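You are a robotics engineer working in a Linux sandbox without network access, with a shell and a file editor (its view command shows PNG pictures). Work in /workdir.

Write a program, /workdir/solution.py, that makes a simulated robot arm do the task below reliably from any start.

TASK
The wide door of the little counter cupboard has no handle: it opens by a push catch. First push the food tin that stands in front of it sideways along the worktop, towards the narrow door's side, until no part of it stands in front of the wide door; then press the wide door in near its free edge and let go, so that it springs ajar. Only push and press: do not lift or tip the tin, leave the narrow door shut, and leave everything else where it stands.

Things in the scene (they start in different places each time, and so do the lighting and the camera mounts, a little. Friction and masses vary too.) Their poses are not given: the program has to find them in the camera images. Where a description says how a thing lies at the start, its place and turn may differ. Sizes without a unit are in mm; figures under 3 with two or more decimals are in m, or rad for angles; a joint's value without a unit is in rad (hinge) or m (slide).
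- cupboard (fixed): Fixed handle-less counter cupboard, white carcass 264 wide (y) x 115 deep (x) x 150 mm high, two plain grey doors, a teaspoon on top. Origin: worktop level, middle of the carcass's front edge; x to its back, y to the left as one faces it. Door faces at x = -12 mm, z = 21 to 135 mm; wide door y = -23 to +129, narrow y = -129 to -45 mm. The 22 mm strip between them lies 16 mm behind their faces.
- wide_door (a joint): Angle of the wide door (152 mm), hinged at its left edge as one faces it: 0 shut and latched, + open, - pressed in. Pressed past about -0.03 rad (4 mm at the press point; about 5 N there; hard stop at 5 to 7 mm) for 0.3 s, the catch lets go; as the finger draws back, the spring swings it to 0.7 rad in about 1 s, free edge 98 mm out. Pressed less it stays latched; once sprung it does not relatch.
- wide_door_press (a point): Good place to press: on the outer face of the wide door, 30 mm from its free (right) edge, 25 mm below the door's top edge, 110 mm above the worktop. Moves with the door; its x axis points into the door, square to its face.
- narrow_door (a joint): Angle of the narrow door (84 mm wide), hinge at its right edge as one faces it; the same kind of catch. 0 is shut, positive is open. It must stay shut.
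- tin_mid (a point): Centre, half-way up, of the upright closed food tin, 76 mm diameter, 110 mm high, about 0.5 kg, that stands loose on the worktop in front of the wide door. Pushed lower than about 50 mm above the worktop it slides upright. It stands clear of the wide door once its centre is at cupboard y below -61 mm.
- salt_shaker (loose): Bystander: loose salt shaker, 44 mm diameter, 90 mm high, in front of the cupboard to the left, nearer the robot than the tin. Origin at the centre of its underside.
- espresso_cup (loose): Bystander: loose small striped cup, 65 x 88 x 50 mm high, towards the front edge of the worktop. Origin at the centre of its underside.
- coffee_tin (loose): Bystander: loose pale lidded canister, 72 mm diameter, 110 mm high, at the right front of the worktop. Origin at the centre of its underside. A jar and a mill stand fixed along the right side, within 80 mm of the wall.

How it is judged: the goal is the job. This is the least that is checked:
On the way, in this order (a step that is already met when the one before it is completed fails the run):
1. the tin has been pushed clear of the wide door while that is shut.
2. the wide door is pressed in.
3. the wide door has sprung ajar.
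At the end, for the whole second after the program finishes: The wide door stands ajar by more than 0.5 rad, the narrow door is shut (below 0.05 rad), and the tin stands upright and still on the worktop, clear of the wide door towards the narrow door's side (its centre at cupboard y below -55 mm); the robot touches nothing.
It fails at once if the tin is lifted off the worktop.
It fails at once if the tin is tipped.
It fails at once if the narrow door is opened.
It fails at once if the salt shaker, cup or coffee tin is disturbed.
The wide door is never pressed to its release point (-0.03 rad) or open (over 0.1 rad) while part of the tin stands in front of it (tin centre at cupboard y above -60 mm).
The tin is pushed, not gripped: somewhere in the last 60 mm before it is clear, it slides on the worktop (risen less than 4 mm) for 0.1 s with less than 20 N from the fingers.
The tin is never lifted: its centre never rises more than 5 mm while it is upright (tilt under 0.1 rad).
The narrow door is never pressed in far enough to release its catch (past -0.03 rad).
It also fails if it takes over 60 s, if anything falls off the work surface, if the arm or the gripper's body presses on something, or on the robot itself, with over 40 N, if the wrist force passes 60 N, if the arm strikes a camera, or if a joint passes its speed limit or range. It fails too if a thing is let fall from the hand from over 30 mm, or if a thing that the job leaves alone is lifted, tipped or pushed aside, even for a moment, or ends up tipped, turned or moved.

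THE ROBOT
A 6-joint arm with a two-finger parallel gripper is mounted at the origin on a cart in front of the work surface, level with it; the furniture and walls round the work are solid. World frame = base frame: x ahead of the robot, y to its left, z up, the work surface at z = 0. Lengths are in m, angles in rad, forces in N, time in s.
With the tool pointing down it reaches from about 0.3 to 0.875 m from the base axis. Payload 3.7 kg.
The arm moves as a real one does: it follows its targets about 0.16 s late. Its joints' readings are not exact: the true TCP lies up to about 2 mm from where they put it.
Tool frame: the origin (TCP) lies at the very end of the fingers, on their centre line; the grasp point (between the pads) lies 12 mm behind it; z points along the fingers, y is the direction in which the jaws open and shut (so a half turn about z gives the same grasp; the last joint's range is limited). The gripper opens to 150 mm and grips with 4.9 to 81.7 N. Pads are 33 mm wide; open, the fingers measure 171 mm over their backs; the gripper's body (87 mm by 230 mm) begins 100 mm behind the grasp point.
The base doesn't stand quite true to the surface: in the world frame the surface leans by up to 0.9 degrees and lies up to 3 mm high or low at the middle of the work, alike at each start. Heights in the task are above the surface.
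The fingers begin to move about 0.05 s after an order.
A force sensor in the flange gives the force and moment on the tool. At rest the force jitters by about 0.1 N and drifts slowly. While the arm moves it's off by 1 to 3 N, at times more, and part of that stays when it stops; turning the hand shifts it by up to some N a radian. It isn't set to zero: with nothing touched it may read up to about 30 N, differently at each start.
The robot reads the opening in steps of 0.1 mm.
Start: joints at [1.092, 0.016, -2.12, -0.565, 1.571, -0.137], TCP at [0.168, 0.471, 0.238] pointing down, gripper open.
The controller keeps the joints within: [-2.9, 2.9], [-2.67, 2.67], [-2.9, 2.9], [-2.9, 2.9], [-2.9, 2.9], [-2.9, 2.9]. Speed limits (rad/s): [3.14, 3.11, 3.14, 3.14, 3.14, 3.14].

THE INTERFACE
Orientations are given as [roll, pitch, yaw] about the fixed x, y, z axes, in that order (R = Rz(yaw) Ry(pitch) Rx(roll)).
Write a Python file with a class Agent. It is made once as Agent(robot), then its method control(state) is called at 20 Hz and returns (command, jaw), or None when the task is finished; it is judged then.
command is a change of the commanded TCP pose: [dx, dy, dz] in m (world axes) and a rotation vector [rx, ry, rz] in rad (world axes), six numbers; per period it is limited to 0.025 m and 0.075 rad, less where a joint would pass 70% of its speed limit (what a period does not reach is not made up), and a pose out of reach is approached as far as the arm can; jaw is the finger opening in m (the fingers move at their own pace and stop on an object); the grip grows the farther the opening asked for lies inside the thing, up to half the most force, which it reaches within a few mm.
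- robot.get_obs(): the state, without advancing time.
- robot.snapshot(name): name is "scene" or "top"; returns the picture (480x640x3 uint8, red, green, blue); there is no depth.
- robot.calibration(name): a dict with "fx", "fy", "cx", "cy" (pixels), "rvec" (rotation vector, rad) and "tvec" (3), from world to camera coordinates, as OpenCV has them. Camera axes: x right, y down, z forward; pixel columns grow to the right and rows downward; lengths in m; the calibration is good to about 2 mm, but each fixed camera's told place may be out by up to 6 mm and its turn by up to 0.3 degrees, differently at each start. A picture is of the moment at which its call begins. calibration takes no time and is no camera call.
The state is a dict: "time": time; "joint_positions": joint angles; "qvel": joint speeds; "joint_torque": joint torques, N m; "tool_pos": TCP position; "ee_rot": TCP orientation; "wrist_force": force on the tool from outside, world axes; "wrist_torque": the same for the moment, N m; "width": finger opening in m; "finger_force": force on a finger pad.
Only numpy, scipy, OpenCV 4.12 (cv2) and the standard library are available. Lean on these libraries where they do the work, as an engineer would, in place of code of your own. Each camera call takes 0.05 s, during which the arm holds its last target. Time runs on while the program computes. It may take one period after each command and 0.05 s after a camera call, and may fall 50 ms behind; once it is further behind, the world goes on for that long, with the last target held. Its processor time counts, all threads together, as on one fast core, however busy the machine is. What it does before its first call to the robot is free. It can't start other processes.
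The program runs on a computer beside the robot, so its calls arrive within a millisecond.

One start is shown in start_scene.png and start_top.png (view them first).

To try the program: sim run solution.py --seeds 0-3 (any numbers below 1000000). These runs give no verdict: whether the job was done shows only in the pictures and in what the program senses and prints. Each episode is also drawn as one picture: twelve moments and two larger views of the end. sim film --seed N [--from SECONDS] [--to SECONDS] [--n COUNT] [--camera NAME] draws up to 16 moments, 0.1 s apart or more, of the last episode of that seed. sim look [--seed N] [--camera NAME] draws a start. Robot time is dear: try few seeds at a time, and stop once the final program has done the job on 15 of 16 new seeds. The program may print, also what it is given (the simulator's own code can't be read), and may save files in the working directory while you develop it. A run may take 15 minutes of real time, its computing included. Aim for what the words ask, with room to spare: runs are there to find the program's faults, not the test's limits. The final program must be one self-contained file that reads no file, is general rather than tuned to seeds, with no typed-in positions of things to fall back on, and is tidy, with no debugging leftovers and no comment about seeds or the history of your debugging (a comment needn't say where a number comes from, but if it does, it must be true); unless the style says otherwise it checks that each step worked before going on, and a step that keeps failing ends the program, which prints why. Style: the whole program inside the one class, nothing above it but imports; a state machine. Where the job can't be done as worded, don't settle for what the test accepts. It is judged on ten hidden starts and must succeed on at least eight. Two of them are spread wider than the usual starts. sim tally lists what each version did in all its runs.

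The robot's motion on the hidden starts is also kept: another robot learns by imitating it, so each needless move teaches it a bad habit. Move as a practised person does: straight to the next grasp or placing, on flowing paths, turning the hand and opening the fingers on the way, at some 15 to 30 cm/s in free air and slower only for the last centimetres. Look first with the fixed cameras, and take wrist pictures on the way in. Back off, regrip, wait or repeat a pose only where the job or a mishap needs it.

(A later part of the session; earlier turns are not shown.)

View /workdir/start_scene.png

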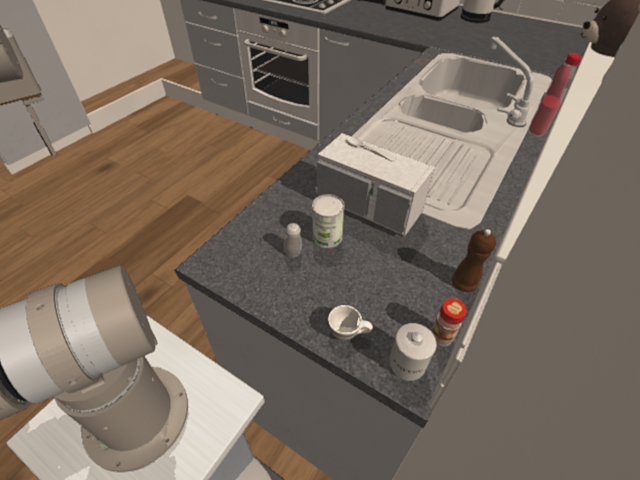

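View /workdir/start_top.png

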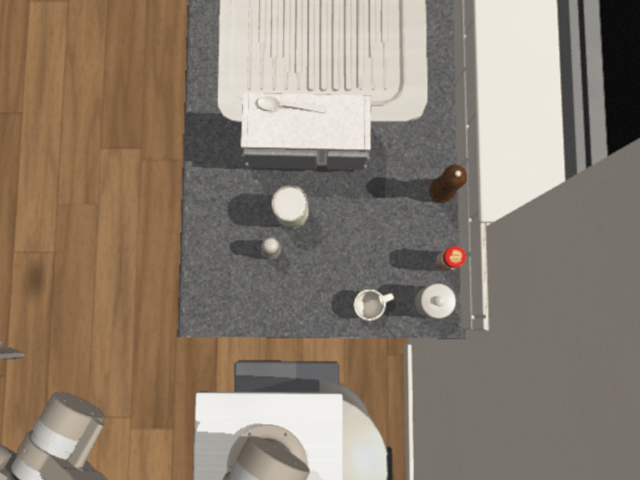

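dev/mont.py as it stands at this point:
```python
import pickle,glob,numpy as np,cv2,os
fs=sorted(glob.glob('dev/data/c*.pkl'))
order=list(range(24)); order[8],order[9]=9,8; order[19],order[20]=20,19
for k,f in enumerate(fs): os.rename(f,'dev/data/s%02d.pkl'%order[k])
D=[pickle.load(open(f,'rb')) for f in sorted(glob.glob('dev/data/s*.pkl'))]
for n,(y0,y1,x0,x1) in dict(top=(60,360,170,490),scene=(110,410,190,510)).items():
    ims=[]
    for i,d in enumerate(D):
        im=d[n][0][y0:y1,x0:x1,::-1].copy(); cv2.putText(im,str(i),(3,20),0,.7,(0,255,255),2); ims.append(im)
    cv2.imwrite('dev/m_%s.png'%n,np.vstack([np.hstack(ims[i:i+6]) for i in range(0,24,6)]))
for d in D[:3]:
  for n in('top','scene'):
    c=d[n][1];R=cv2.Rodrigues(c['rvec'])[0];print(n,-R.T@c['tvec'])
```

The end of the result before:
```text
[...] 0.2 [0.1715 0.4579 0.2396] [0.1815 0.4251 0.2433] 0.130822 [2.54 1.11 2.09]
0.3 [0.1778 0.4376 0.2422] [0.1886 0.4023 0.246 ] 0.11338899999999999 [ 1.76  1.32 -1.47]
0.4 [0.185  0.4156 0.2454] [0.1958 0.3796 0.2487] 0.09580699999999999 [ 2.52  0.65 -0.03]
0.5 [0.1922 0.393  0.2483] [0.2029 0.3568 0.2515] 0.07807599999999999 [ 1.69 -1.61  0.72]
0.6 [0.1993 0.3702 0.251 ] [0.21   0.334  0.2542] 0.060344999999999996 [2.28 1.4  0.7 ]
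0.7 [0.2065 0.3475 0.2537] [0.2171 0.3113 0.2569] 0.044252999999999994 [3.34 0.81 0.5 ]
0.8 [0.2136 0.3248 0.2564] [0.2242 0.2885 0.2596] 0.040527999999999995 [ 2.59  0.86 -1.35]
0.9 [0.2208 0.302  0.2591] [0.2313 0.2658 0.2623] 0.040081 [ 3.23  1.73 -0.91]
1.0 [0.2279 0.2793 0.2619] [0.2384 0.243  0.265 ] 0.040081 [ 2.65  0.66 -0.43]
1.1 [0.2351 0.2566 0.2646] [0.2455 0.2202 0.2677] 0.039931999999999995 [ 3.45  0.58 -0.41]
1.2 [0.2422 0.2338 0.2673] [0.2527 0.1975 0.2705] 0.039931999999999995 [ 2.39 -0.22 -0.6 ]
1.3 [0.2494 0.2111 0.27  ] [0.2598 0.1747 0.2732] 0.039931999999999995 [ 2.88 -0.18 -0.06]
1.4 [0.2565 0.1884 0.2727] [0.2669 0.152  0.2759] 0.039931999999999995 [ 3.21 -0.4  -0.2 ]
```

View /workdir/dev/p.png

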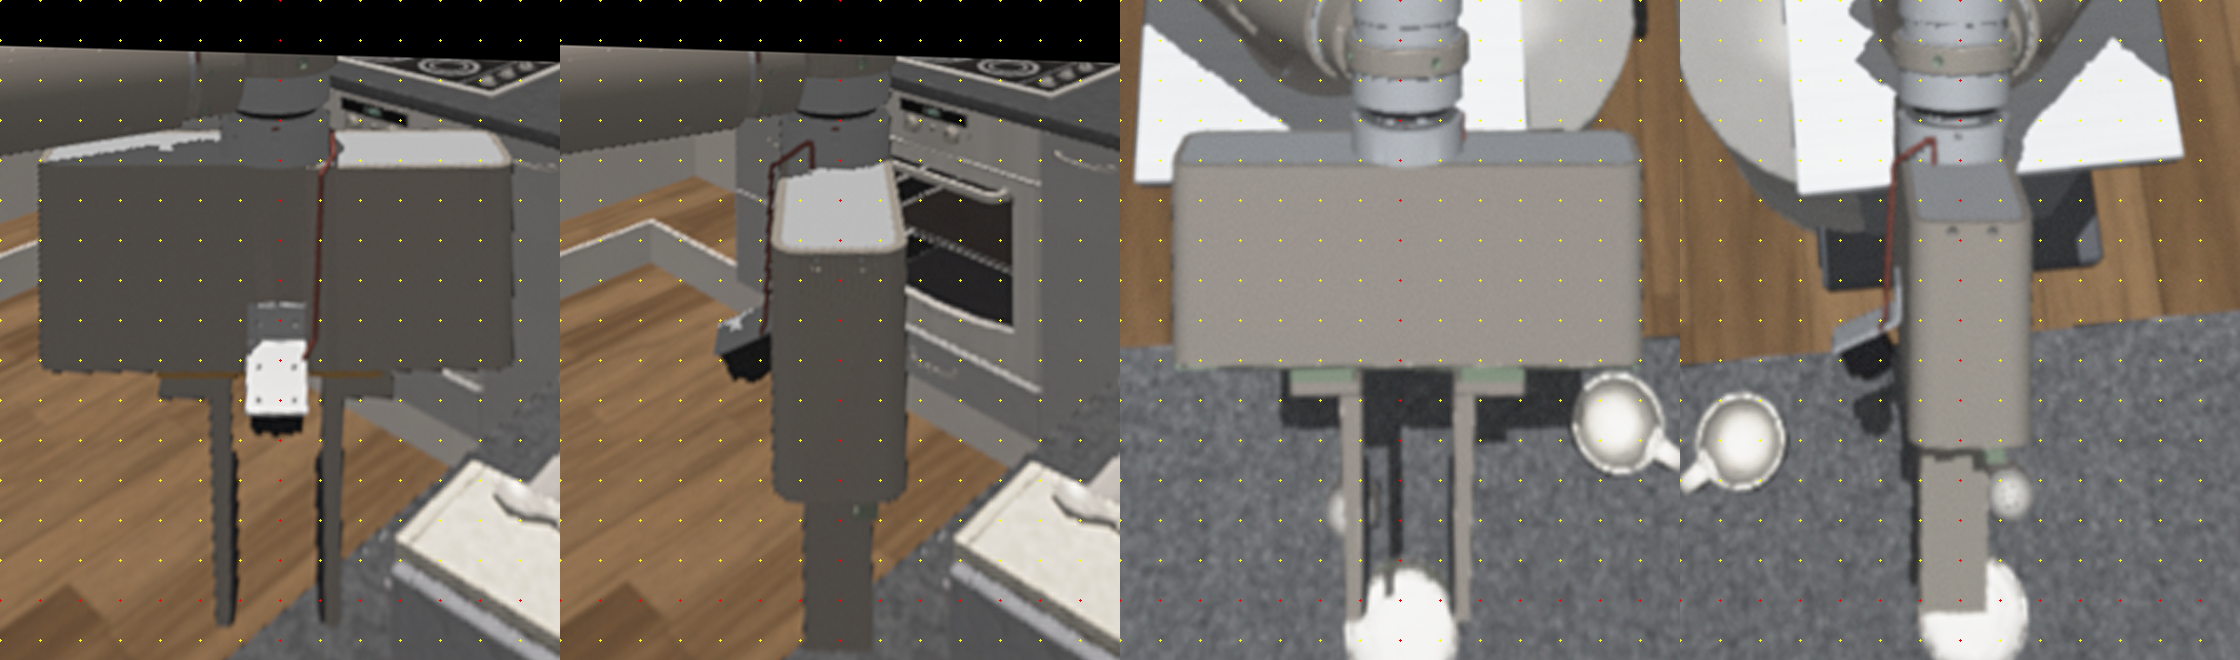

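```bash
cd /workdir; cat > dev/vis.py <<'E'
import pickle,glob,cv2,numpy as np,time
from scipy.optimize import least_squares
from scipy.ndimage import map_coordinates, gaussian_filter1d
def proj(c,P):
    X=P@cv2.Rodrigues(c['rvec'])[0].T+c['tvec']
    return X[...,:2]/X[...,2:]*[c['fx'],c['fy']]+[c['cx'],c['cy']]
def samp(im,c,xy,z):
    uv=proj(c,np.concatenate([xy,np.full(xy.shape[:-1]+(1,),z)],-1)).astype('f')
    return cv2.remap(im,uv[...,0],uv[...,1],cv2.INTER_LINEAR)
def rot(a): return np.array([[np.cos(a),-np.sin(a)],[np.sin(a),np.cos(a)]])
def grid(x0,x1,y0,y1,s): return np.stack(np.meshgrid(np.arange(x0,x1,s),np.arange(y0,y1,s),indexing='ij'),-1)
def cupb(im,c):
    G=grid(.2,1.1,-.5,.45,.004);I=samp(im,c,G,.15);K=grid(-.18,.1801,-.18,.1801,.004);best=(-1,)
    for a in np.arange(-.8,.81,.05):
        L=K@rot(a);d=np.maximum(abs(L[...,0])-.0575,abs(L[...,1])-.132)
        T=(d<0)/(d<0).sum();o=(d>0)&(d<.02)&(L[...,0]<.04);T=T-o/o.sum()
        _,v,_,(j,i)=cv2.minMaxLoc(cv2.matchTemplate(I,T.astype('f'),cv2.TM_CCORR))
        if v>best[0]:best=(v,np.r_[G[i+45,j+45]-rot(a)@[.0575,0],a])
    return best
def edges(im,c,P,N,z,w):
    t=np.arange(-w,w+1e-6,.0005);S=samp(im,c,P[:,None]+N[:,None]*t[:,None],z)
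    g=-gaussian_filter1d(S,2.5,axis=1,order=1);k=g.argmax(1)
    return P+N*t[k,None],g.max(1)
def refc(im,c,p,back=False):
    y=np.linspace(-.12,.12,40);x=np.linspace(.01,.105,15)
    P=np.vstack([np.c_[0*y,y],np.c_[x,0*x+.132],np.c_[x,0*x-.132],np.c_[0*y+.115,y]]);N=np.vstack([[[-1,0]]*40,[[0,1]]*15,[[0,-1]]*15,[[1,0]]*40]).astype(float)
    for w in(.012,.006):
        E,g=edges(im,c,p[:2]+P@rot(p[2]).T,N@rot(p[2]).T,.15,w)
        f=lambda q:(((E-q[:2])@rot(q[2])-P)*N).sum(1)
        p=least_squares(lambda q:f(q)*np.minimum(g/4,1),p,loss='cauchy',f_scale=.001).x
    r=f(p)*1e3
    return p,[np.median(r[s]).round(1) for s in(slice(0,40),slice(40,55),slice(55,70),slice(70,110))]
def disc(im,c,G,z,r,ring):
    s=np.linalg.norm(G[1,0]-G[0,0]);n=int((r+ring)/s)+1;K=np.hypot(*np.mgrid[-n:n+1,-n:n+1])*s
    a=K<r;b=(K>r)&(K<r+ring);return cv2.filter2D(samp(im,c,G,z),-1,(a/a.sum()-b/b.sum()).astype('f'))
def reft(im,c,p):
    a=np.arange(48)*np.pi/24;N=np.c_[np.cos(a),np.sin(a)]
    for w in(.012,.006):
        E,g=edges(im,c,p+N*.037,N,.11,w)
        r=least_squares(lambda q:(np.linalg.norm(E-q[:2],axis=1)-q[2])*np.minimum(g/4,1),np.r_[p,.038],loss='cauchy',f_scale=.001).x;p=r[:2]
    return p,r[2]
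if __name__=='__main__':
  np.set_printoptions(precision=3,suppress=True,linewidth=200);ims=[]
  for k,f in enumerate(sorted(glob.glob('dev/data/s*.pkl'))):
    d=pickle.load(open(f,'rb'));im,c=d['top'];g=im.min(2).astype('f');im2,c2=d['scene'];g2=im2.min(2).astype('f')
    t0=time.process_time();v,p=cupb(g,c);p,r=refc(g,c,p);t1=time.process_time()-t0
    p2,r2=refc(g2,c2,p)
    G=p[:2]+grid(-.36,.0,-.12,.3,.002)@rot(p[2]).T;L=(G-p[:2])@rot(p[2])
    S=disc(g,c,G,.11,.037,.01);S[(L[...,0]<-.22)|(L[...,0]>-.05)|(L[...,1]<-.05)|(L[...,1]>.17)]=0
    t=G[np.unravel_index(S.argmax(),S.shape)];t,rr=reft(g,c,t);t2,rr2=reft(g2,c2,t)
    S2=disc(g,c,G,.08,.016,.012);S2[(np.linalg.norm(G-t,axis=2)<.058)|(L[...,0]>-.08)|(L[...,1]<-.0)]=0
    s=G[np.unravel_index(S2.argmax(),S2.shape)]
    print(k,int(v),p,np.array(r),np.array(r2),(p2-p)*1e3//1,'tin',int(S.max()),((t-p[:2])@rot(p[2])*1e3).round(),round(rr*1e3,1),round(rr2*1e3,1),((t2-t)*1e3).round(),'sh',int(S2.max()),((s-t)@rot(p[2])*1e3).round(),round(t1,2))
    o=im2[...,::-1].copy();o=cv2.resize(o,None,fx=2,fy=2,interpolation=cv2.INTER_CUBIC)
    Q=np.c_[p2[:2]+np.array([[0,.132],[0,-.132],[.115,-.132],[.115,.132]])@rot(p2[2]).T,[.15]*4]
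    for u in proj(c2,np.vstack([Q,np.r_[t2,.11],np.r_[s+t2-t,.08]])):cv2.circle(o,tuple((u*2+.5).round().astype(int)),2,(0,0,255),-1)
    ims.append(o[240:600,440:920])
  cv2.imwrite('dev/p.png',np.vstack([np.hstack(ims[i:i+4]) for i in range(0,16,4)]))
E
python3 dev/vis.py
```

View /workdir/dev/p.png

```text
0 123 [ 0.557 -0.123 -0.295] [-0.   1.   1.   1.2] [-0.   1.2  0.4 -0.2] [11. -6. -5.] tin 114 [-94.  48.] 36.4 34.5 [-5. -0.] sh 73 [-90.  28.] 0.03
1 134 [ 0.589 -0.06   0.269] [-0.   0.4  0.5  1. ] [ 0.  -0.  -0.   0.4] [ -9. -11.  -5.] tin 106 [-103.   22.] 35.9 35.1 [ 5. -9.] sh 68 [-71.  38.] 0.02
2 141 [ 0.57  -0.075 -0.248] [-0.   1.1  0.9  2. ] [0.4 2.4 0.6 0.8] [ 5.  0. -6.] tin 111 [-96.  37.] 36.7 34.6 [-11.   2.] sh 75 [-90.  33.] 0.03
3 120 [ 0.557 -0.077  0.051] [ 0.1  0.4  0.6 -0.6] [0.1 0.3 0.2 0. ] [13.  7.  2.] tin 115 [-105.   22.] 37.7 34.6 [-4.  4.] sh 67 [-69.  40.] 0.02
4 129 [ 0.573 -0.009 -0.257] [-0.  -0.   0.   1.5] [-0.1  0.5  3.  -1.9] [-6.  6.  6.] tin 112 [-96.  18.] 37.2 34.4 [-0. -0.] sh 81 [-76.  48.] 0.02
5 132 [ 0.579 -0.105 -0.133] [-0.   0.1 -0.   0.5] [-0.1  2.1  0.5 -2.9] [-9.  3.  7.] tin 116 [-105.   18.] 37.2 34.8 [ 0. -1.] sh 76 [-81.  52.] 0.02
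6 110 [ 0.606 -0.163 -0.073] [0.1 0.5 0.5 0.9] [-0.1  2.   0.5 -3.7] [-7.  6. -4.] tin 103 [-91.  33.] 36.5 35.0 [3. 5.] sh 77 [-89.  33.] 0.02
7 132 [ 0.593 -0.016 -0.164] [0.  0.5 0.5 1.7] [0.4 1.9 0.8 1.1] [10. -3. -9.] tin 116 [-101.   47.] 37.4 34.7 [-7. -3.] sh 75 [-77.  15.] 0.02
8 126 [ 0.563 -0.089  0.171] [-0.   0.5  0.5  1.3] [0.  1.4 0.6 0.5] [-8.  0.  3.] tin 113 [-94.  18.] 36.1 34.6 [5. 2.] sh 71 [-92.  46.] 0.02
9 123 [ 0.6   -0.059  0.163] [0.  0.5 0.  0.5] [0.3 0.3 3.2 2.7] [ 9.  7. -5.] tin 120 [-94.  50.] 37.7 35.0 [-11.   1.] sh 78 [-94.  16.] 0.02
10 105 [ 0.619 -0.106 -0.214] [ 0.  -0.   0.   0.4] [ 0.   2.4  0.1 -2. ] [-6.  5. -6.] tin 102 [-97.   4.] 36.9 37.6 [5. 3.] sh 63 [-83.  66.] 0.02
11 128 [ 0.554 -0.122 -0.282] [-0.1  0.1  0.4 -0.2] [-0.1 -0.9 -0.1  0.7] [-8.  3. -2.] tin 106 [-104.   51.] 37.5 34.0 [-3. -2.] sh 73 [-66.  21.] 0.02
12 130 [ 0.586 -0.051 -0.197] [-0.   0.5  0.5  0.8] [-0.1  1.3  0.6 -0.6] [-11.  -2.   1.] tin 118 [-101.   10.] 37.0 34.5 [-2. -8.] sh 72 [-71.  62.] 0.02
13 119 [ 0.593  0.034 -0.145] [0.  1.1 0.9 0.5] [0.6 3.  0.4 1.4] [12. -2. -6.] tin 103 [-105.   53.] 37.3 34.6 [-8. -2.] sh 62 [-71.  25.] 0.02
14 122 [ 0.576 -0.071  0.219] [0.  0.5 1.  2. ] [ 0.6  0.4  1.2 -2.2] [-1. -7. 92.] tin 110 [-95.  28.] 36.9 34.9 [-1. -3.] sh 76 [-91.  40.] 0.02
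15 116 [ 0.558 -0.005 -0.272] [0.  0.5 0.5 2. ] [-0.1  3.5  0.5 -1.9] [-11.  -4. -11.] tin 107 [-100.    4.] 36.3 34.7 [-1. -8.] sh 75 [-82.  74.] 0.02
16 129 [ 0.539 -0.106 -0.092] [-0.   0.6  0.4  0.5] [-0.2  0.7  0.8 -0.8] [-9.  8. -6.] tin 117 [-96.  -4.] 37.4 34.5 [1. 5.] sh 80 [-86.  78.] 0.02
17 120 [ 0.552 -0.167 -0.08 ] [-0.   0.  -0.   1.2] [-0.1  0.5  0.  -2.2] [-4.  2.  1.] tin 105 [-106.   18.] 35.6 34.6 [ 8. -0.] sh 62 [-68.  44.] 0.02
18 120 [ 0.591 -0.017 -0.251] [-0.  0. -0.  2.] [-0.   1.6  0.5 -1.5] [-10.  -5.  -8.] tin 111 [-90.  27.] 35.8 34.8 [-1. -8.] sh 70 [-88.  39.] 0.02
19 119 [ 0.584 -0.114 -0.263] [-0.  -0.   0.   1.8] [-0.1 -1.4 -0.1 -1. ] [  4. -10.  -1.] tin 110 [-102.   38.] 37.1 37.7 [-9. -5.] sh 64 [-76.  32.] 0.02
20 122 [ 0.563 -0.152  0.016] [0.1 0.7 1.3 1.7] [0.  1.5 0.9 1.8] [-11.   3. -10.] tin 104 [-100.    2.] 35.6 35.6 [1. 4.] sh 84 [-82.  58.] 0.02
21 125 [ 0.601 -0.118 -0.249] [0.  2.  0.5 1.2] [-0.1  0.7  4.3 -2.1] [-7.  5. -4.] tin 113 [-98.  56.] 36.3 35.3 [ 1. -3.] sh 81 [-74.  18.] 0.02
22 132 [ 0.554 -0.065  0.088] [0.  1.1 0.8 0.7] [ 0.5 -0.1  0.1  1. ] [ 7.  3. -4.] tin 120 [-100.   53.] 37.0 34.1 [-9. -0.] sh 81 [-90.  15.] 0.02
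23 120 [ 0.528 -0.147 -0.237] [0.  0.5 0.5 0.5] [ 0.   0.5  0.  -0.1] [12.  0. -3.] tin 105 [-95.  47.] 37.6 34.3 [-5.  1.] sh 74 [-83.  19.] 0.02
```

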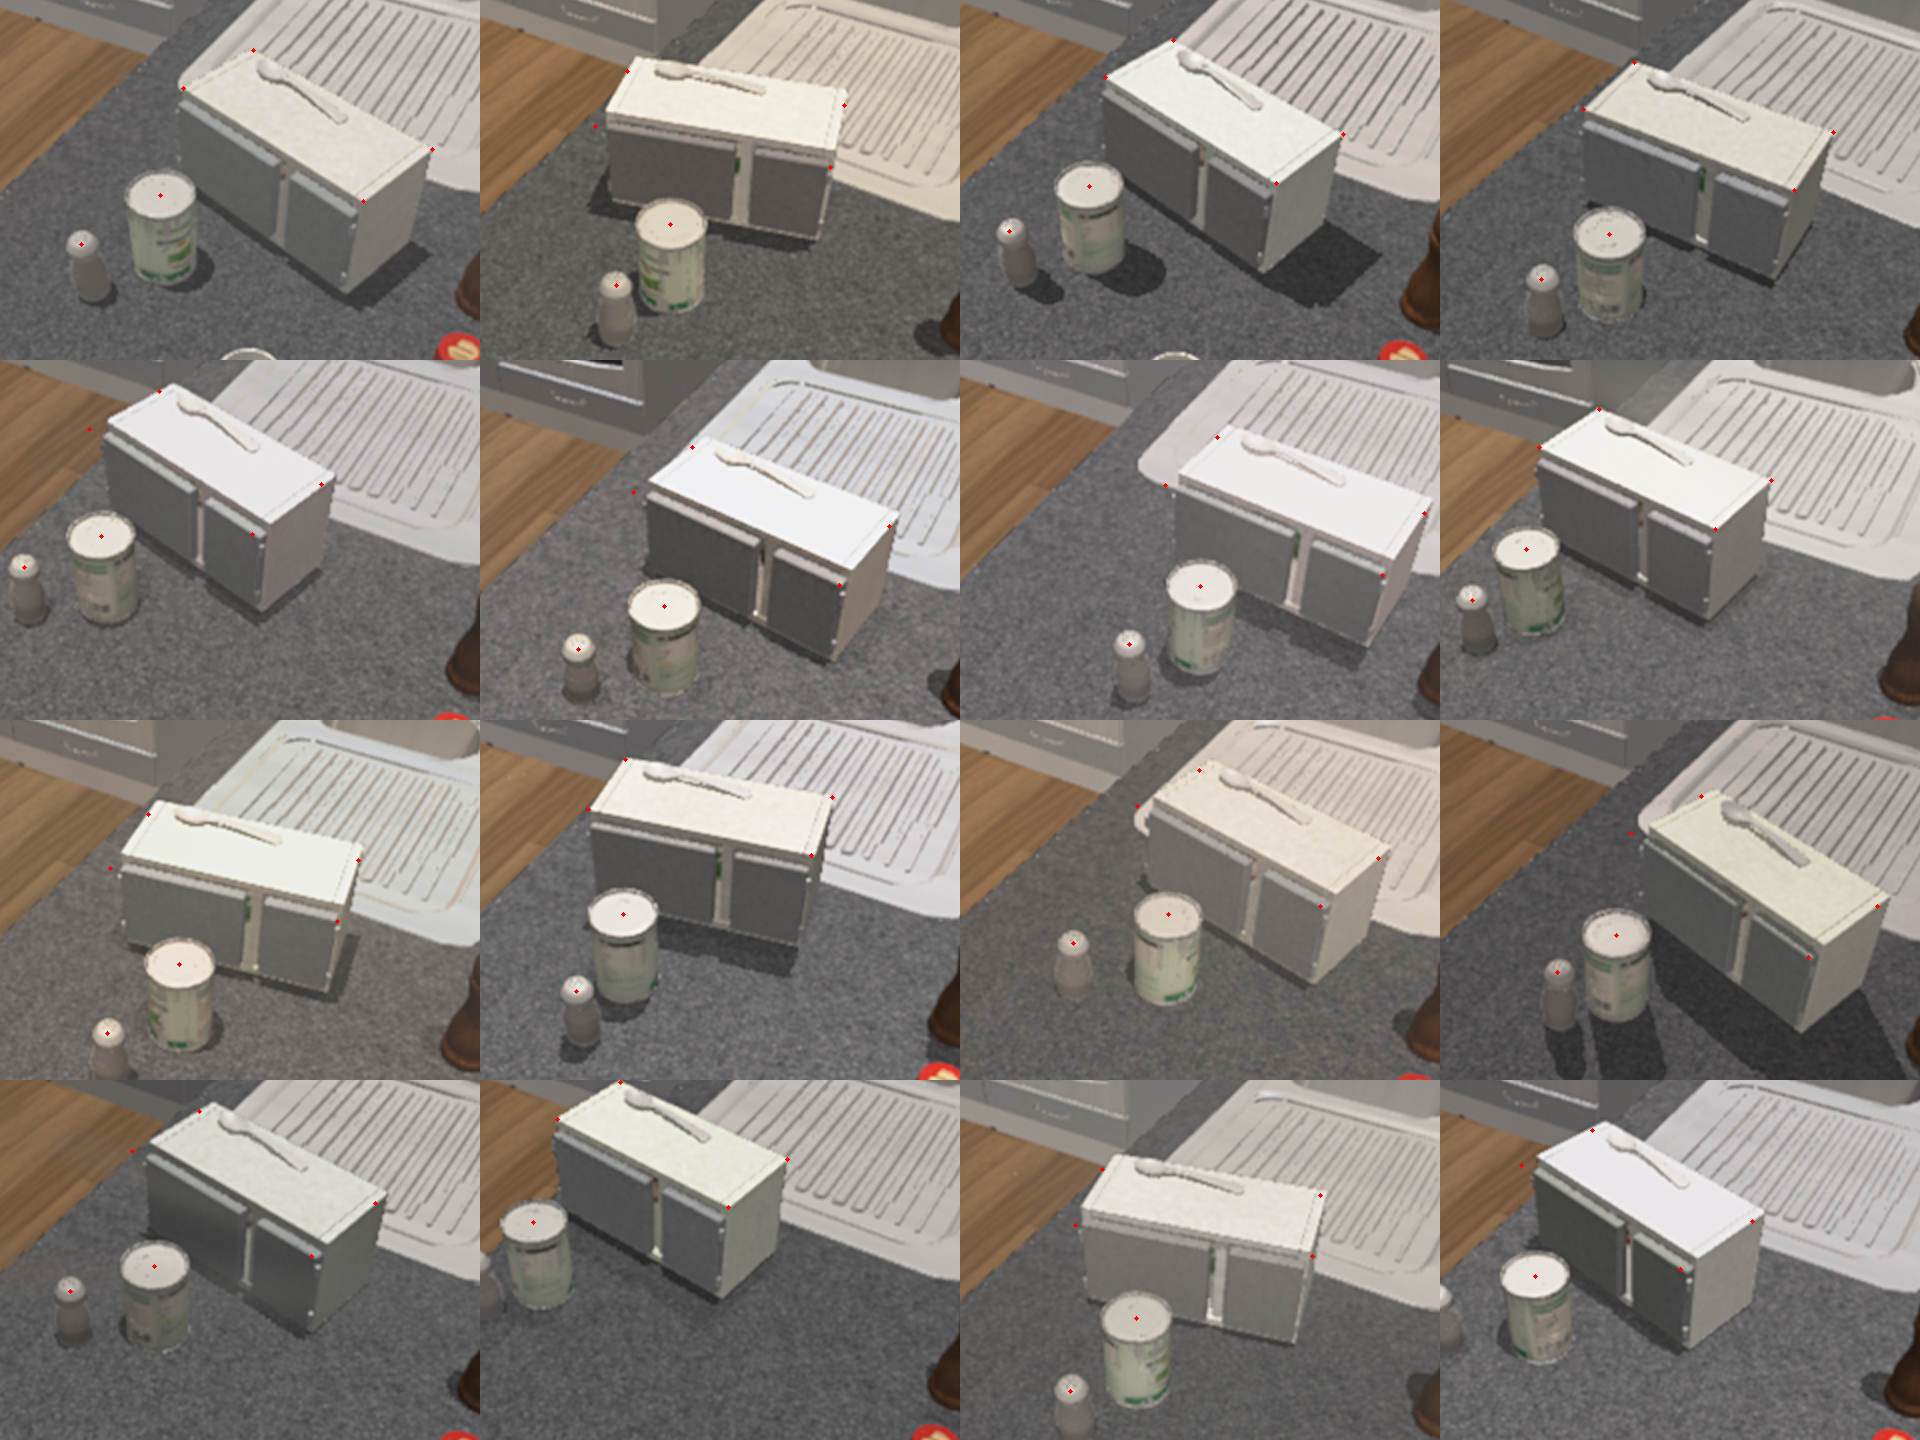

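```bash
cd /workdir; cat > solution.py <<'E'
from collections import deque

import cv2
import numpy as np
from scipy.interpolate import BPoly
from scipy.ndimage import gaussian_filter1d
from scipy.optimize import least_squares
from scipy.spatial.transform import Rotation, Slerp


class Agent:
    """Pushes the tin clear of the cupboard's wide door, then presses the door so that it springs ajar.

    States: look -> push -> reach -> press -> hold -> withdraw -> verify -> done (or failed).
    Each state is a method that moves the target pose by one period and returns the next state.
    Plans are made in the cupboard's frame (x to its back, y to its left); units are m, rad, N, s.
    """

    PERIOD = 0.05

    # Cupboard and things
    CUPBOARD_DEPTH, CUPBOARD_HALF_WIDTH, CUPBOARD_HEIGHT = 0.115, 0.132, 0.150
    DOOR_FACE_X, DOOR_TOP, HINGE_Y = -0.012, 0.135, 0.129
    PRESS_Y, PRESS_Z = 0.007, 0.110
    TIN_RADIUS, TIN_HEIGHT = 0.038, 0.110
    SHAKER_RADIUS, SHAKER_CAP_RADIUS, SHAKER_CAP_Z = 0.022, 0.016, 0.080
    CUP_HEIGHT = 0.050

    # Hand, with the fingers shut
    FINGER_HALF_WIDTH, FINGER_THICKNESS, BODY_HALF_THICKNESS = 0.0165, 0.009, 0.028
    SIDE_LEAN = 0.26        # the fingertips lead, so that only they meet the tin
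    BACK_LEAN = 0.35        # likewise for the door

    # Motion
    FREE_SPEED, PUSH_SPEED, PRESS_SPEED, ACCELERATION = 0.28, 0.08, 0.02, 0.6
    PUSH_Z = 0.030
    SAFE_Z = 0.160          # fingertips above the doors and every loose thing
    STAND_OFF = 0.015       # gap at which the slow approach to the tin or the door begins
    TIN_GOAL_Y, TIN_CLEAR_Y = -0.085, -0.068
    WANTED_ROOM = 0.030

    # Forces and limits
    PRESS_FORCE, RELEASE_FORCE, HOLD_TIME = 10.0, 7.5, 0.45
    COLLISION_FORCE = 30.0
    MIN_CONTRAST = 35.0
    AJAR_ANGLE = 0.55
    MAX_TRIES = 3

    def __init__(self, robot):
        self.robot = robot
        self.state = "look"
        self.obs = None
        self.position = self.rotation = None    # target pose, world frame
        self.path = deque()
        self.rest_force = None
        self.tries = {"look": 0, "push": 0, "press": 0}

    def control(self, state):
        self.obs = state
        if self.position is None:
            self.position = np.array(state["tool_pos"], float)
            self.rotation = Rotation.from_euler("xyz", state["ee_rot"])
            self.rest_force = np.array(state["wrist_force"], float)
        position, rotation = self.position.copy(), self.rotation

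        if np.linalg.norm(state["wrist_force"] - self.rest_force) > self.COLLISION_FORCE:
            self.state = self.fail(f"unexpected force on the hand in state '{self.state}'")
        else:
            self.state = getattr(self, self.state)()
        if self.state in ("done", "failed"):
            return None
        return np.r_[self.position - position, (self.rotation * rotation.inv()).as_rotvec()], 0.0

    # ------------------------------------------------------------------ states

    def look(self):
        """Find the cupboard, the tin and whatever stands near the tin's way."""
        problem = self.survey()
        if problem is None:
            return self.start_push()
        return "look" if self.may_try("look", self.MAX_TRIES - 1) else self.fail(problem)

    def push(self):
        """Glide down into the lane in front of the doors and slide the tin along it."""
        if self.follow_path():
            return "push"
        return self.start_reach()

    def reach(self):
        """Rise from the tin to the press point; go on only if the tin is seen to be clear."""
        if self.follow_path():
            return "reach"
        tin = self.find_pushed_tin()
        if tin is None:
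            return self.fail("the tin is not to be seen after the push")
        self.tin = tin
        if tin[1] > self.TIN_CLEAR_Y:
            return self.start_push()
        self.forces = deque(maxlen=8)
        self.touch_force = None
        return self.press()

    def press(self):
        """Advance square to the door until it resists more than its catch does."""
        inward = self.frame.apply([1.0, 0.0, 0.0])
        force = -self.obs["wrist_force"] @ inward
        if self.touch_force is None:
            self.touch_force = force
        force -= self.touch_force
        if force > self.RELEASE_FORCE:
            self.held_since = self.obs["time"]
            return "hold"
        depth = self.to_cupboard(self.position)[0] - self.press_point()[0]
        if depth > 0.025:
            return self.fail("the door was not met where it was seen")
        self.position += inward * self.PERIOD * self.PRESS_SPEED * np.clip(1.2 - force / 6.0, 0.2, 1.0)
        return "press"

    def hold(self):
        """Keep the door in for longer than the catch needs."""
        if self.obs["time"] - self.held_since < self.HOLD_TIME:
            return "hold"
        return self.start_withdraw()

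    def withdraw(self):
        """Draw back and up, out of the door's swing and out of the cameras' view of it."""
        if self.follow_path():
            return "withdraw"
        return "verify"

    def verify(self):
        return "done"

    # ------------------------------------------------------------------ transitions

    def start_push(self):
        if not self.may_try("push", self.MAX_TRIES):
            return self.fail("the tin still stands in front of the wide door")
        heading, room = self.choose_heading()
        if room < 0.0:
            return self.fail("there is no room to push the tin aside")
        self.back = np.array([-np.sin(heading), np.cos(heading), 0.0])
        up = np.array([0.0, 0.0, 1.0])
        contact = np.r_[self.tin, self.PUSH_Z] + self.back * (self.TIN_RADIUS + self.FINGER_THICKNESS)
        entry = contact + self.back * self.STAND_OFF
        travel = (self.tin[1] - self.TIN_GOAL_Y) / self.back[1]
        here = self.to_cupboard(self.position)
        run_in = min(np.linalg.norm((here - entry)[:2]) / 2, 0.26)
        glide = [here,
                 entry + self.back * run_in + up * (max(here[2], self.SAFE_Z) - self.PUSH_Z),
                 entry + self.back * run_in * 0.4 + up * 0.10,
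                 entry + self.back * 0.04,
                 entry]
        self.plan([(glide, self.FREE_SPEED), ([entry, contact - self.back * travel], self.PUSH_SPEED)],
                  self.hand(heading, 0.0), turn_share=0.7)
        self.tin = self.tin - self.back[:2] * travel
        self.follow_path()
        return "push"

    def start_reach(self):
        here = self.to_cupboard(self.position)
        ready = self.press_point() - [self.STAND_OFF, 0.0, 0.0]
        rise = [here, here + self.back * 0.04, ready - [0.04, 0.0, 0.0], ready]
        self.plan([(rise, self.FREE_SPEED)], self.hand(0.0, self.BACK_LEAN), end_speed=self.PRESS_SPEED)
        self.follow_path()
        return "reach"

    def start_withdraw(self):
        here = self.to_cupboard(self.position)
        away = [here, here + [-0.06, 0.0, 0.0], here + [-0.08, 0.0, 0.06], here + [-0.14, 0.0, 0.08]]
        self.plan([(away, self.FREE_SPEED)], self.hand(0.0, self.BACK_LEAN))
        self.follow_path()
        return "withdraw"

    def may_try(self, step, limit):
        self.tries[step] += 1
        return self.tries[step] <= limit

    @staticmethod
    def fail(reason):
        print(f"Stopped: {reason}.")
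        return "failed"

    # ------------------------------------------------------------------ motion

    def to_world(self, points):
        return points @ self.frame.as_matrix().T + self.origin

    def to_cupboard(self, points):
        return (points - self.origin) @ self.frame.as_matrix()

    def hand(self, heading, back_lean):
        """Fingers down and jaws along the lane; the body leans left, and back from the cupboard."""
        lean = Rotation.from_euler("ZXY", [heading, -self.SIDE_LEAN, -back_lean])
        return self.frame * lean * Rotation.from_euler("x", np.pi)

    def press_point(self):
        """TCP position at which the fingertips' leading edge meets the shut door."""
        edge = (self.frame.inv() * self.hand(0.0, self.BACK_LEAN)).apply([self.FINGER_HALF_WIDTH, 0.0, 0.0])
        return np.array([self.DOOR_FACE_X, self.PRESS_Y, self.PRESS_Z]) - edge

    def choose_heading(self):
        """The push direction nearest to straight sideways that leaves room all round, and its least room."""
        options = []
        for heading in np.linspace(-0.2, 0.2, 21):
            back = np.array([-np.sin(heading), np.cos(heading)])
            travel = (self.tin[1] - self.TIN_GOAL_Y) / back[1]
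            tin_way = self.tin - np.linspace(0.0, travel, 15)[:, None] * back
            finger_way = self.tin + np.linspace(self.TIN_RADIUS, 0.15, 15)[:, None] * back
            to_things = np.linalg.norm(tin_way[:, None] - self.obstacles, axis=2).min(initial=1.0)
            to_shaker = np.linalg.norm(finger_way - self.shaker, axis=1).min()
            room = np.array([to_things - self.TIN_RADIUS,
                             to_shaker - self.SHAKER_RADIUS - self.FINGER_HALF_WIDTH,
                             self.DOOR_FACE_X - tin_way[-1, 0] - self.TIN_RADIUS,
                             self.DOOR_FACE_X - finger_way[-1, 0] - self.BODY_HALF_THICKNESS])
            cost = np.sum(np.maximum(1.0 - room / self.WANTED_ROOM, 0.0) ** 2) + heading ** 2
            options.append((cost, heading, room.min()))
        return min(options)[1:]

    def plan(self, legs, rotation, turn_share=1.0, end_speed=0.0):
        """Queue one pose per period along Bezier legs, each given as (control points, top speed).

        The hand turns to `rotation` over the first `turn_share` of the first leg.
        """
        u = np.linspace(0.0, 1.0, 201)[1:]
        curves = [BPoly(np.array(controls)[:, None], [0.0, 1.0])(u) for controls, _ in legs]
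        points = np.vstack([self.position, self.to_world(np.vstack(curves))])
        steps = np.linalg.norm(np.diff(points, axis=0), axis=1)
        along = np.r_[0.0, np.cumsum(steps)]

        limit = np.r_[0.0, np.repeat([speed for _, speed in legs], len(u))]
        limit[-1] = end_speed
        reachable = limit ** 2 + 2 * self.ACCELERATION * np.abs(along[:, None] - along)
        speed = np.sqrt(reachable.min(axis=1))
        times = np.r_[0.0, np.cumsum(2 * steps / (speed[1:] + speed[:-1]))]

        ticks = np.linspace(0.0, times[-1], int(np.ceil(times[-1] / self.PERIOD)) + 1)[1:]
        positions = np.column_stack([np.interp(ticks, times, axis) for axis in points.T])
        share = np.minimum(ticks / (turn_share * times[len(u)]), 1.0)
        turn = Slerp([0.0, 1.0], Rotation.concatenate([self.rotation, rotation]))
        self.path = deque(zip(positions, turn(np.clip(share ** 2 * (3 - 2 * share), 0.0, 1.0))))

    def follow_path(self):
        """Take the next queued pose as the target; False when none is left."""
        if not self.path:
            return False
        self.position, self.rotation = self.path.popleft()
        return True

    # ------------------------------------------------------------------ vision

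    def survey(self):
        """Set the cupboard's frame and the things' places in it; returns what is missing, if anything."""
        top, scene = self.photograph("top"), self.photograph("scene")
        pose, contrast = self.find_cupboard(top)
        if contrast < self.MIN_CONTRAST:
            return "the cupboard is not to be seen"
        self.frame = Rotation.from_euler("z", pose[2])
        self.origin = np.r_[pose[:2], 0.0]
        self.seen_origin = {"top": self.origin, "scene": self.origin}

        tin, contrast = self.find_lid(top, self.grid(-0.19, -0.05, -0.07, 0.17))
        if contrast < self.MIN_CONTRAST:
            return "no tin is to be seen in front of the wide door"
        self.tin = tin

        places = self.grid(-0.32, -0.08, -0.02, 0.22)
        response = self.disc_response(top, places, self.SHAKER_CAP_Z, self.SHAKER_CAP_RADIUS)
        response[np.linalg.norm(places - tin, axis=2) < self.TIN_RADIUS + self.SHAKER_RADIUS] = 0.0
        if response.max() < self.MIN_CONTRAST / 2:
            return "the salt shaker is not to be seen"
        self.shaker = places.reshape(-1, 2)[response.argmax()]
        self.obstacles = self.find_obstacles(top, contrast)

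        # The cameras' mounting errors are independent, so the truth is likeliest half-way between them.
        second, contrast = self.find_lid(scene, tin + self.grid(-0.02, 0.021, -0.02, 0.021))
        if contrast > self.MIN_CONTRAST / 2:
            offset = self.frame.apply(np.r_[second - tin, 0.0])
            self.seen_origin["scene"] = self.origin + offset
            self.origin = self.origin + offset / 2
        return None

    def photograph(self, name):
        colour = self.robot.snapshot(name)
        return dict(self.robot.calibration(name), name=name, colour=colour.astype(np.float32),
                    white=colour.min(axis=2).astype(np.float32))

    @staticmethod
    def grid(x_min, x_max, y_min, y_max, step=0.002):
        return np.stack(np.meshgrid(np.arange(x_min, x_max, step), np.arange(y_min, y_max, step),
                                    indexing="ij"), axis=-1)

    @staticmethod
    def turned(points, angle):
        c, s = np.cos(angle), np.sin(angle)
        return points @ np.array([[c, s], [-s, c]])

    @staticmethod
    def sample_world(view, xy, z, layer="white"):
        """The picture's values at a 2-D array of world points at height z."""
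        points = np.dstack([xy, np.full(xy.shape[:2], z)])
        seen = points @ cv2.Rodrigues(np.asarray(view["rvec"], float))[0].T + view["tvec"]
        pixels = seen[..., :2] / seen[..., 2:] * [view["fx"], view["fy"]] + [view["cx"], view["cy"]]
        return cv2.remap(view[layer], pixels.astype(np.float32), None, cv2.INTER_LINEAR,
                         borderMode=cv2.BORDER_REPLICATE)

    def sample(self, view, xy, z, layer="white"):
        """The same for points in the cupboard's frame, placed as this camera sees it."""
        world = self.turned(xy, self.frame.as_rotvec()[2]) + self.seen_origin[view["name"]][:2]
        return self.sample_world(view, world, z, layer)

    @staticmethod
    def find_edges(sampler, points, normals, reach):
        """The steepest bright-to-dark step along each normal, and a weight for its strength."""
        offsets = np.arange(-reach, reach, 0.0005)
        profiles = sampler(points[:, None] + normals[:, None] * offsets[:, None])
        fall = -gaussian_filter1d(profiles, 2.5, axis=1, order=1)
        return points + normals * offsets[fall.argmax(axis=1), None], np.clip(fall.max(axis=1) / 4, 0.0, 1.0)

    def find_cupboard(self, view):
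        """World (x, y, yaw) of the cupboard, from its white top, and that top's contrast."""
        depth, half, height = self.CUPBOARD_DEPTH, self.CUPBOARD_HALF_WIDTH, self.CUPBOARD_HEIGHT
        places = self.grid(0.2, 1.1, -0.5, 0.45, 0.004)
        plan_view = self.sample_world(view, places, height)
        window = self.grid(-0.18, 0.181, -0.18, 0.181, 0.004)
        middle = len(window) // 2
        matches = []
        for yaw in np.arange(-0.8, 0.81, 0.05):
            local = self.turned(window, -yaw)
            outside = np.maximum(np.abs(local[..., 0]) - depth / 2, np.abs(local[..., 1]) - half)
            # The back edge is left out: the pale sink may lie behind it.
            inner, border = outside < 0, (outside > 0) & (outside < 0.02) & (local[..., 0] < depth / 3)
            template = (inner / inner.sum() - border / border.sum()).astype(np.float32)
            _, score, _, (col, row) = cv2.minMaxLoc(cv2.matchTemplate(plan_view, template, cv2.TM_CCORR))
            front = places[row + middle, col + middle] - self.turned(np.array([depth / 2, 0.0]), yaw)
            matches.append((score, *front, yaw))
        contrast, *pose = max(matches)

        ys, xs = np.linspace(-0.9 * half, 0.9 * half, 40), np.linspace(0.1 * depth, 0.9 * depth, 15)
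        outline = np.vstack([np.c_[0 * ys, ys], np.c_[xs, 0 * xs + half], np.c_[xs, 0 * xs - half]])
        normals = np.repeat([[-1.0, 0.0], [0.0, 1.0], [0.0, -1.0]], [len(ys), len(xs), len(xs)], axis=0)
        for reach in (0.010, 0.005):
            edges, weight = self.find_edges(lambda xy: self.sample_world(view, xy, height),
                                            pose[:2] + self.turned(outline, pose[2]),
                                            self.turned(normals, pose[2]), reach)
            pose = least_squares(
                lambda p: weight * np.sum((self.turned(edges - p[:2], -p[2]) - outline) * normals, axis=1),
                pose, loss="cauchy", f_scale=0.001).x
        return pose, contrast

    def disc_response(self, view, places, z, radius):
        """How much brighter than its surround a level disc centred on each of the grid's places is."""
        step, ring = places[1, 0, 0] - places[0, 0, 0], 0.010
        n = int((radius + ring) / step) + 1
        distance = np.hypot(*np.mgrid[-n:n + 1, -n:n + 1]) * step
        inner, border = distance < radius, (distance > radius) & (distance < radius + ring)
        template = (inner / inner.sum() - border / border.sum()).astype(np.float32)
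        rows, cols = places.shape[:2]
        padded = places[0, 0] + np.dstack(np.mgrid[-n:rows + n, -n:cols + n]) * step
        return cv2.matchTemplate(self.sample(view, padded, z), template, cv2.TM_CCORR)

    def find_lid(self, view, places):
        """Centre of the tin's lid, sought among the grid's places, and the lid's contrast."""
        radius = self.TIN_RADIUS - 0.002
        response = self.disc_response(view, places, self.TIN_HEIGHT, radius)
        circle = np.r_[places.reshape(-1, 2)[response.argmax()], radius]
        angles = np.linspace(0.0, 2 * np.pi, 48, endpoint=False)
        normals = np.c_[np.cos(angles), np.sin(angles)]
        edges, weight = self.find_edges(lambda xy: self.sample(view, xy, self.TIN_HEIGHT),
                                        circle[:2] + normals * radius, normals, 0.007)
        circle = least_squares(lambda c: weight * (np.linalg.norm(edges - c[:2], axis=1) - c[2]),
                               circle, loss="cauchy", f_scale=0.001).x
        return circle[:2], response.max()

    def find_obstacles(self, view, lid_contrast):
        """Points of pale or strongly coloured things on the side to which the tin will go."""
        places = self.grid(-0.22, -0.04, -0.18, self.tin[1], 0.003)
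        colour = cv2.GaussianBlur(self.sample(view, places, self.CUP_HEIGHT, "colour"), (3, 3), 0)
        low, high = colour.min(axis=2), colour.max(axis=2)
        thing = (low > np.median(low) + 0.45 * lid_contrast) | (high > 1.8 * low + 10)
        thing &= np.linalg.norm(places - self.tin, axis=2) > self.TIN_RADIUS + 0.018
        thing &= np.linalg.norm(places - self.shaker, axis=2) > self.SHAKER_RADIUS + 0.005
        return places[thing]

    def find_pushed_tin(self):
        """Where the tin stands after a push, or None if neither camera shows its lid."""
        places = self.grid(-0.17, -0.05, -0.13, 0.10)
        for name in ("scene", "top"):
            tin, contrast = self.find_lid(self.photograph(name), places)
            if contrast > self.MIN_CONTRAST:
                return tin
        return None
E
cat > dev/off.py <<'E'
import sys,pickle,glob,time,numpy as np
sys.path.insert(0,'/workdir')
from solution import Agent
from scipy.spatial.transform import Rotation as Ro
np.set_printoptions(precision=3,suppress=True,linewidth=200)
class Rb:
    def __init__(s,d):s.d=d
    def snapshot(s,n):return s.d[n][0]
    def calibration(s,n):return s.d[n][1]
for k,f in enumerate(sorted(glob.glob('dev/data/s*.pkl'))):
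    d=pickle.load(open(f,'rb'));a=Agent(Rb(d));t=time.process_time();a.control(d['state']);t=time.process_time()-t
    P=a.to_cupboard(np.array([p for p,_ in a.path]));R=Ro.concatenate([r for _,r in a.path])
    n=len(P);tin=a.tin.copy();a.tin=a.find_lid(a.photograph('top'),a.grid(-.19,-.05,-.07,.17))[0]
    lo=P[:,2]<.11
    print(k,a.state,round(t,2),a.origin,a.tin,a.shaker,'end',tin,len(a.obstacles),np.array(a.choose_heading()),'off',(a.seen_origin['scene']-a.seen_origin['top'])[:2],'T',n*.05//.1/10,'sh',np.linalg.norm(P[lo,:2]-a.shaker,axis=1).min().round(3),'rot',(R[1:]*R[:-1].inv()).magnitude().max().round(3))
E
python3 dev/off.py
```

```text
0 push 0.06 [ 0.555 -0.123  0.   ] [-0.093  0.048] [-0.184  0.076] end [-0.085 -0.085] 388 [0.06  0.029] off [-0.005 -0.   ] T 4.6 sh 0.089 rot 0.057
1 push 0.05 [ 0.591 -0.064  0.   ] [-0.103  0.022] [-0.174  0.06 ] end [-0.103 -0.085] 0 [0.    0.032] off [ 0.005 -0.009] T 4.1 sh 0.071 rot 0.041
2 push 0.05 [ 0.565 -0.074  0.   ] [-0.097  0.037] [-0.186  0.07 ] end [-0.097 -0.085] 117 [0.    0.047] off [-0.011  0.002] T 4.4 sh 0.089 rot 0.06
3 push 0.05 [ 0.555 -0.076  0.   ] [-0.105  0.022] [-0.174  0.062] end [-0.105 -0.085] 101 [0.   0.03] off [-0.004  0.004] T 4.1 sh 0.069 rot 0.05
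4 push 0.04 [ 0.573 -0.009  0.   ] [-0.096  0.018] [-0.172  0.066] end [-0.096 -0.085] 0 [0.    0.037] off [-0. -0.] T 4.1 sh 0.076 rot 0.062
5 push 0.04 [ 0.579 -0.105  0.   ] [-0.105  0.018] [-0.186  0.07 ] end [-0.105 -0.085] 199 [0.    0.042] off [ 0.001 -0.001] T 4.2 sh 0.081 rot 0.054
6 push 0.05 [ 0.607 -0.16   0.   ] [-0.09   0.033] [-0.18   0.066] end [-0.09  -0.085] 47 [0.   0.04] off [0.002 0.005] T 4.6 sh 0.09 rot 0.048
7 push 0.05 [ 0.589 -0.018  0.   ] [-0.102  0.047] [-0.178  0.062] end [-0.102 -0.085] 0 [0.    0.041] off [-0.007 -0.003] T 4.4 sh 0.076 rot 0.06
8 push 0.04 [ 0.565 -0.088  0.   ] [-0.094  0.018] [-0.186  0.064] end [-0.094 -0.085] 134 [0.    0.044] off [0.005 0.002] T 4.1 sh 0.092 rot 0.044
9 push 0.05 [ 0.595 -0.059  0.   ] [-0.094  0.05 ] [-0.188  0.066] end [-0.094 -0.085] 0 [0.    0.044] off [-0.011  0.001] T 4.4 sh 0.094 rot 0.046
10 push 0.05 [ 0.623 -0.104  0.   ] [-0.097  0.004] [-0.18  0.07] end [-0.097 -0.085] 30 [0.    0.044] off [0.006 0.003] T 4.2 sh 0.083 rot 0.053
11 push 0.05 [ 0.554 -0.123  0.   ] [-0.106  0.049] [-0.17  0.07] end [-0.111 -0.085] 171 [-0.04   0.029] off [ 0.    -0.001] T 4.6 sh 0.065 rot 0.061
12 push 0.05 [ 0.585 -0.055  0.   ] [-0.101  0.01 ] [-0.172  0.072] end [-0.101 -0.085] 0 [0.    0.032] off [-0.002 -0.008] T 4.1 sh 0.071 rot 0.057
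13 push 0.05 [0.589 0.033 0.   ] [-0.105  0.053] [-0.176  0.08 ] end [-0.105 -0.085] 0 [0.    0.033] off [-0.008 -0.002] T 4.3 sh 0.071 rot 0.062
14 push 0.04 [ 0.576 -0.073  0.   ] [-0.095  0.028] [-0.186  0.068] end [-0.095 -0.085] 0 [0.    0.045] off [-0.001 -0.003] T 4.1 sh 0.091 rot 0.043
15 push 0.05 [ 0.558 -0.009  0.   ] [-0.1    0.003] [-0.182  0.078] end [-0.1   -0.085] 0 [0.    0.044] off [-0.001 -0.008] T 3.9 sh 0.082 rot 0.063
16 push 0.05 [ 0.539 -0.103  0.   ] [-0.096 -0.004] [-0.182  0.074] end [-0.096 -0.085] 228 [0.    0.045] off [0.001 0.005] T 3.9 sh 0.086 rot 0.053
17 push 0.05 [ 0.556 -0.167  0.   ] [-0.106  0.018] [-0.174  0.062] end [-0.108 -0.085] 43 [-0.02  0.03] off [0.008 0.   ] T 4.3 sh 0.069 rot 0.051
18 push 0.04 [ 0.59  -0.021  0.   ] [-0.09   0.027] [-0.178  0.066] end [-0.09  -0.085] 78 [0.   0.04] off [-0.001 -0.008] T 4.2 sh 0.088 rot 0.06
19 push 0.05 [ 0.578 -0.118  0.   ] [-0.102  0.038] [-0.178  0.07 ] end [-0.102 -0.085] 200 [0.    0.038] off [-0.012 -0.008] T 4.5 sh 0.076 rot 0.058
20 push 0.05 [ 0.564 -0.151  0.   ] [-0.099  0.002] [-0.182  0.06 ] end [-0.099 -0.085] 167 [0.    0.044] off [0.001 0.004] T 4.1 sh 0.083 rot 0.046
21 push 0.05 [ 0.601 -0.12   0.   ] [-0.098  0.056] [-0.172  0.074] end [-0.098 -0.085] 229 [0.    0.038] off [ 0.001 -0.003] T 4.8 sh 0.074 rot 0.057
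22 push 0.05 [ 0.55  -0.064  0.   ] [-0.1    0.053] [-0.19   0.068] end [-0.1   -0.085] 191 [0.   0.05] off [-0.009 -0.   ] T 4.4 sh 0.09 rot 0.051
23 push 0.05 [ 0.525 -0.146  0.   ] [-0.095  0.047] [-0.176  0.066] end [-0.085 -0.085] 340 [0.08  0.029] off [-0.005  0.001] T 4.5 sh 0.079 rot 0.056
```

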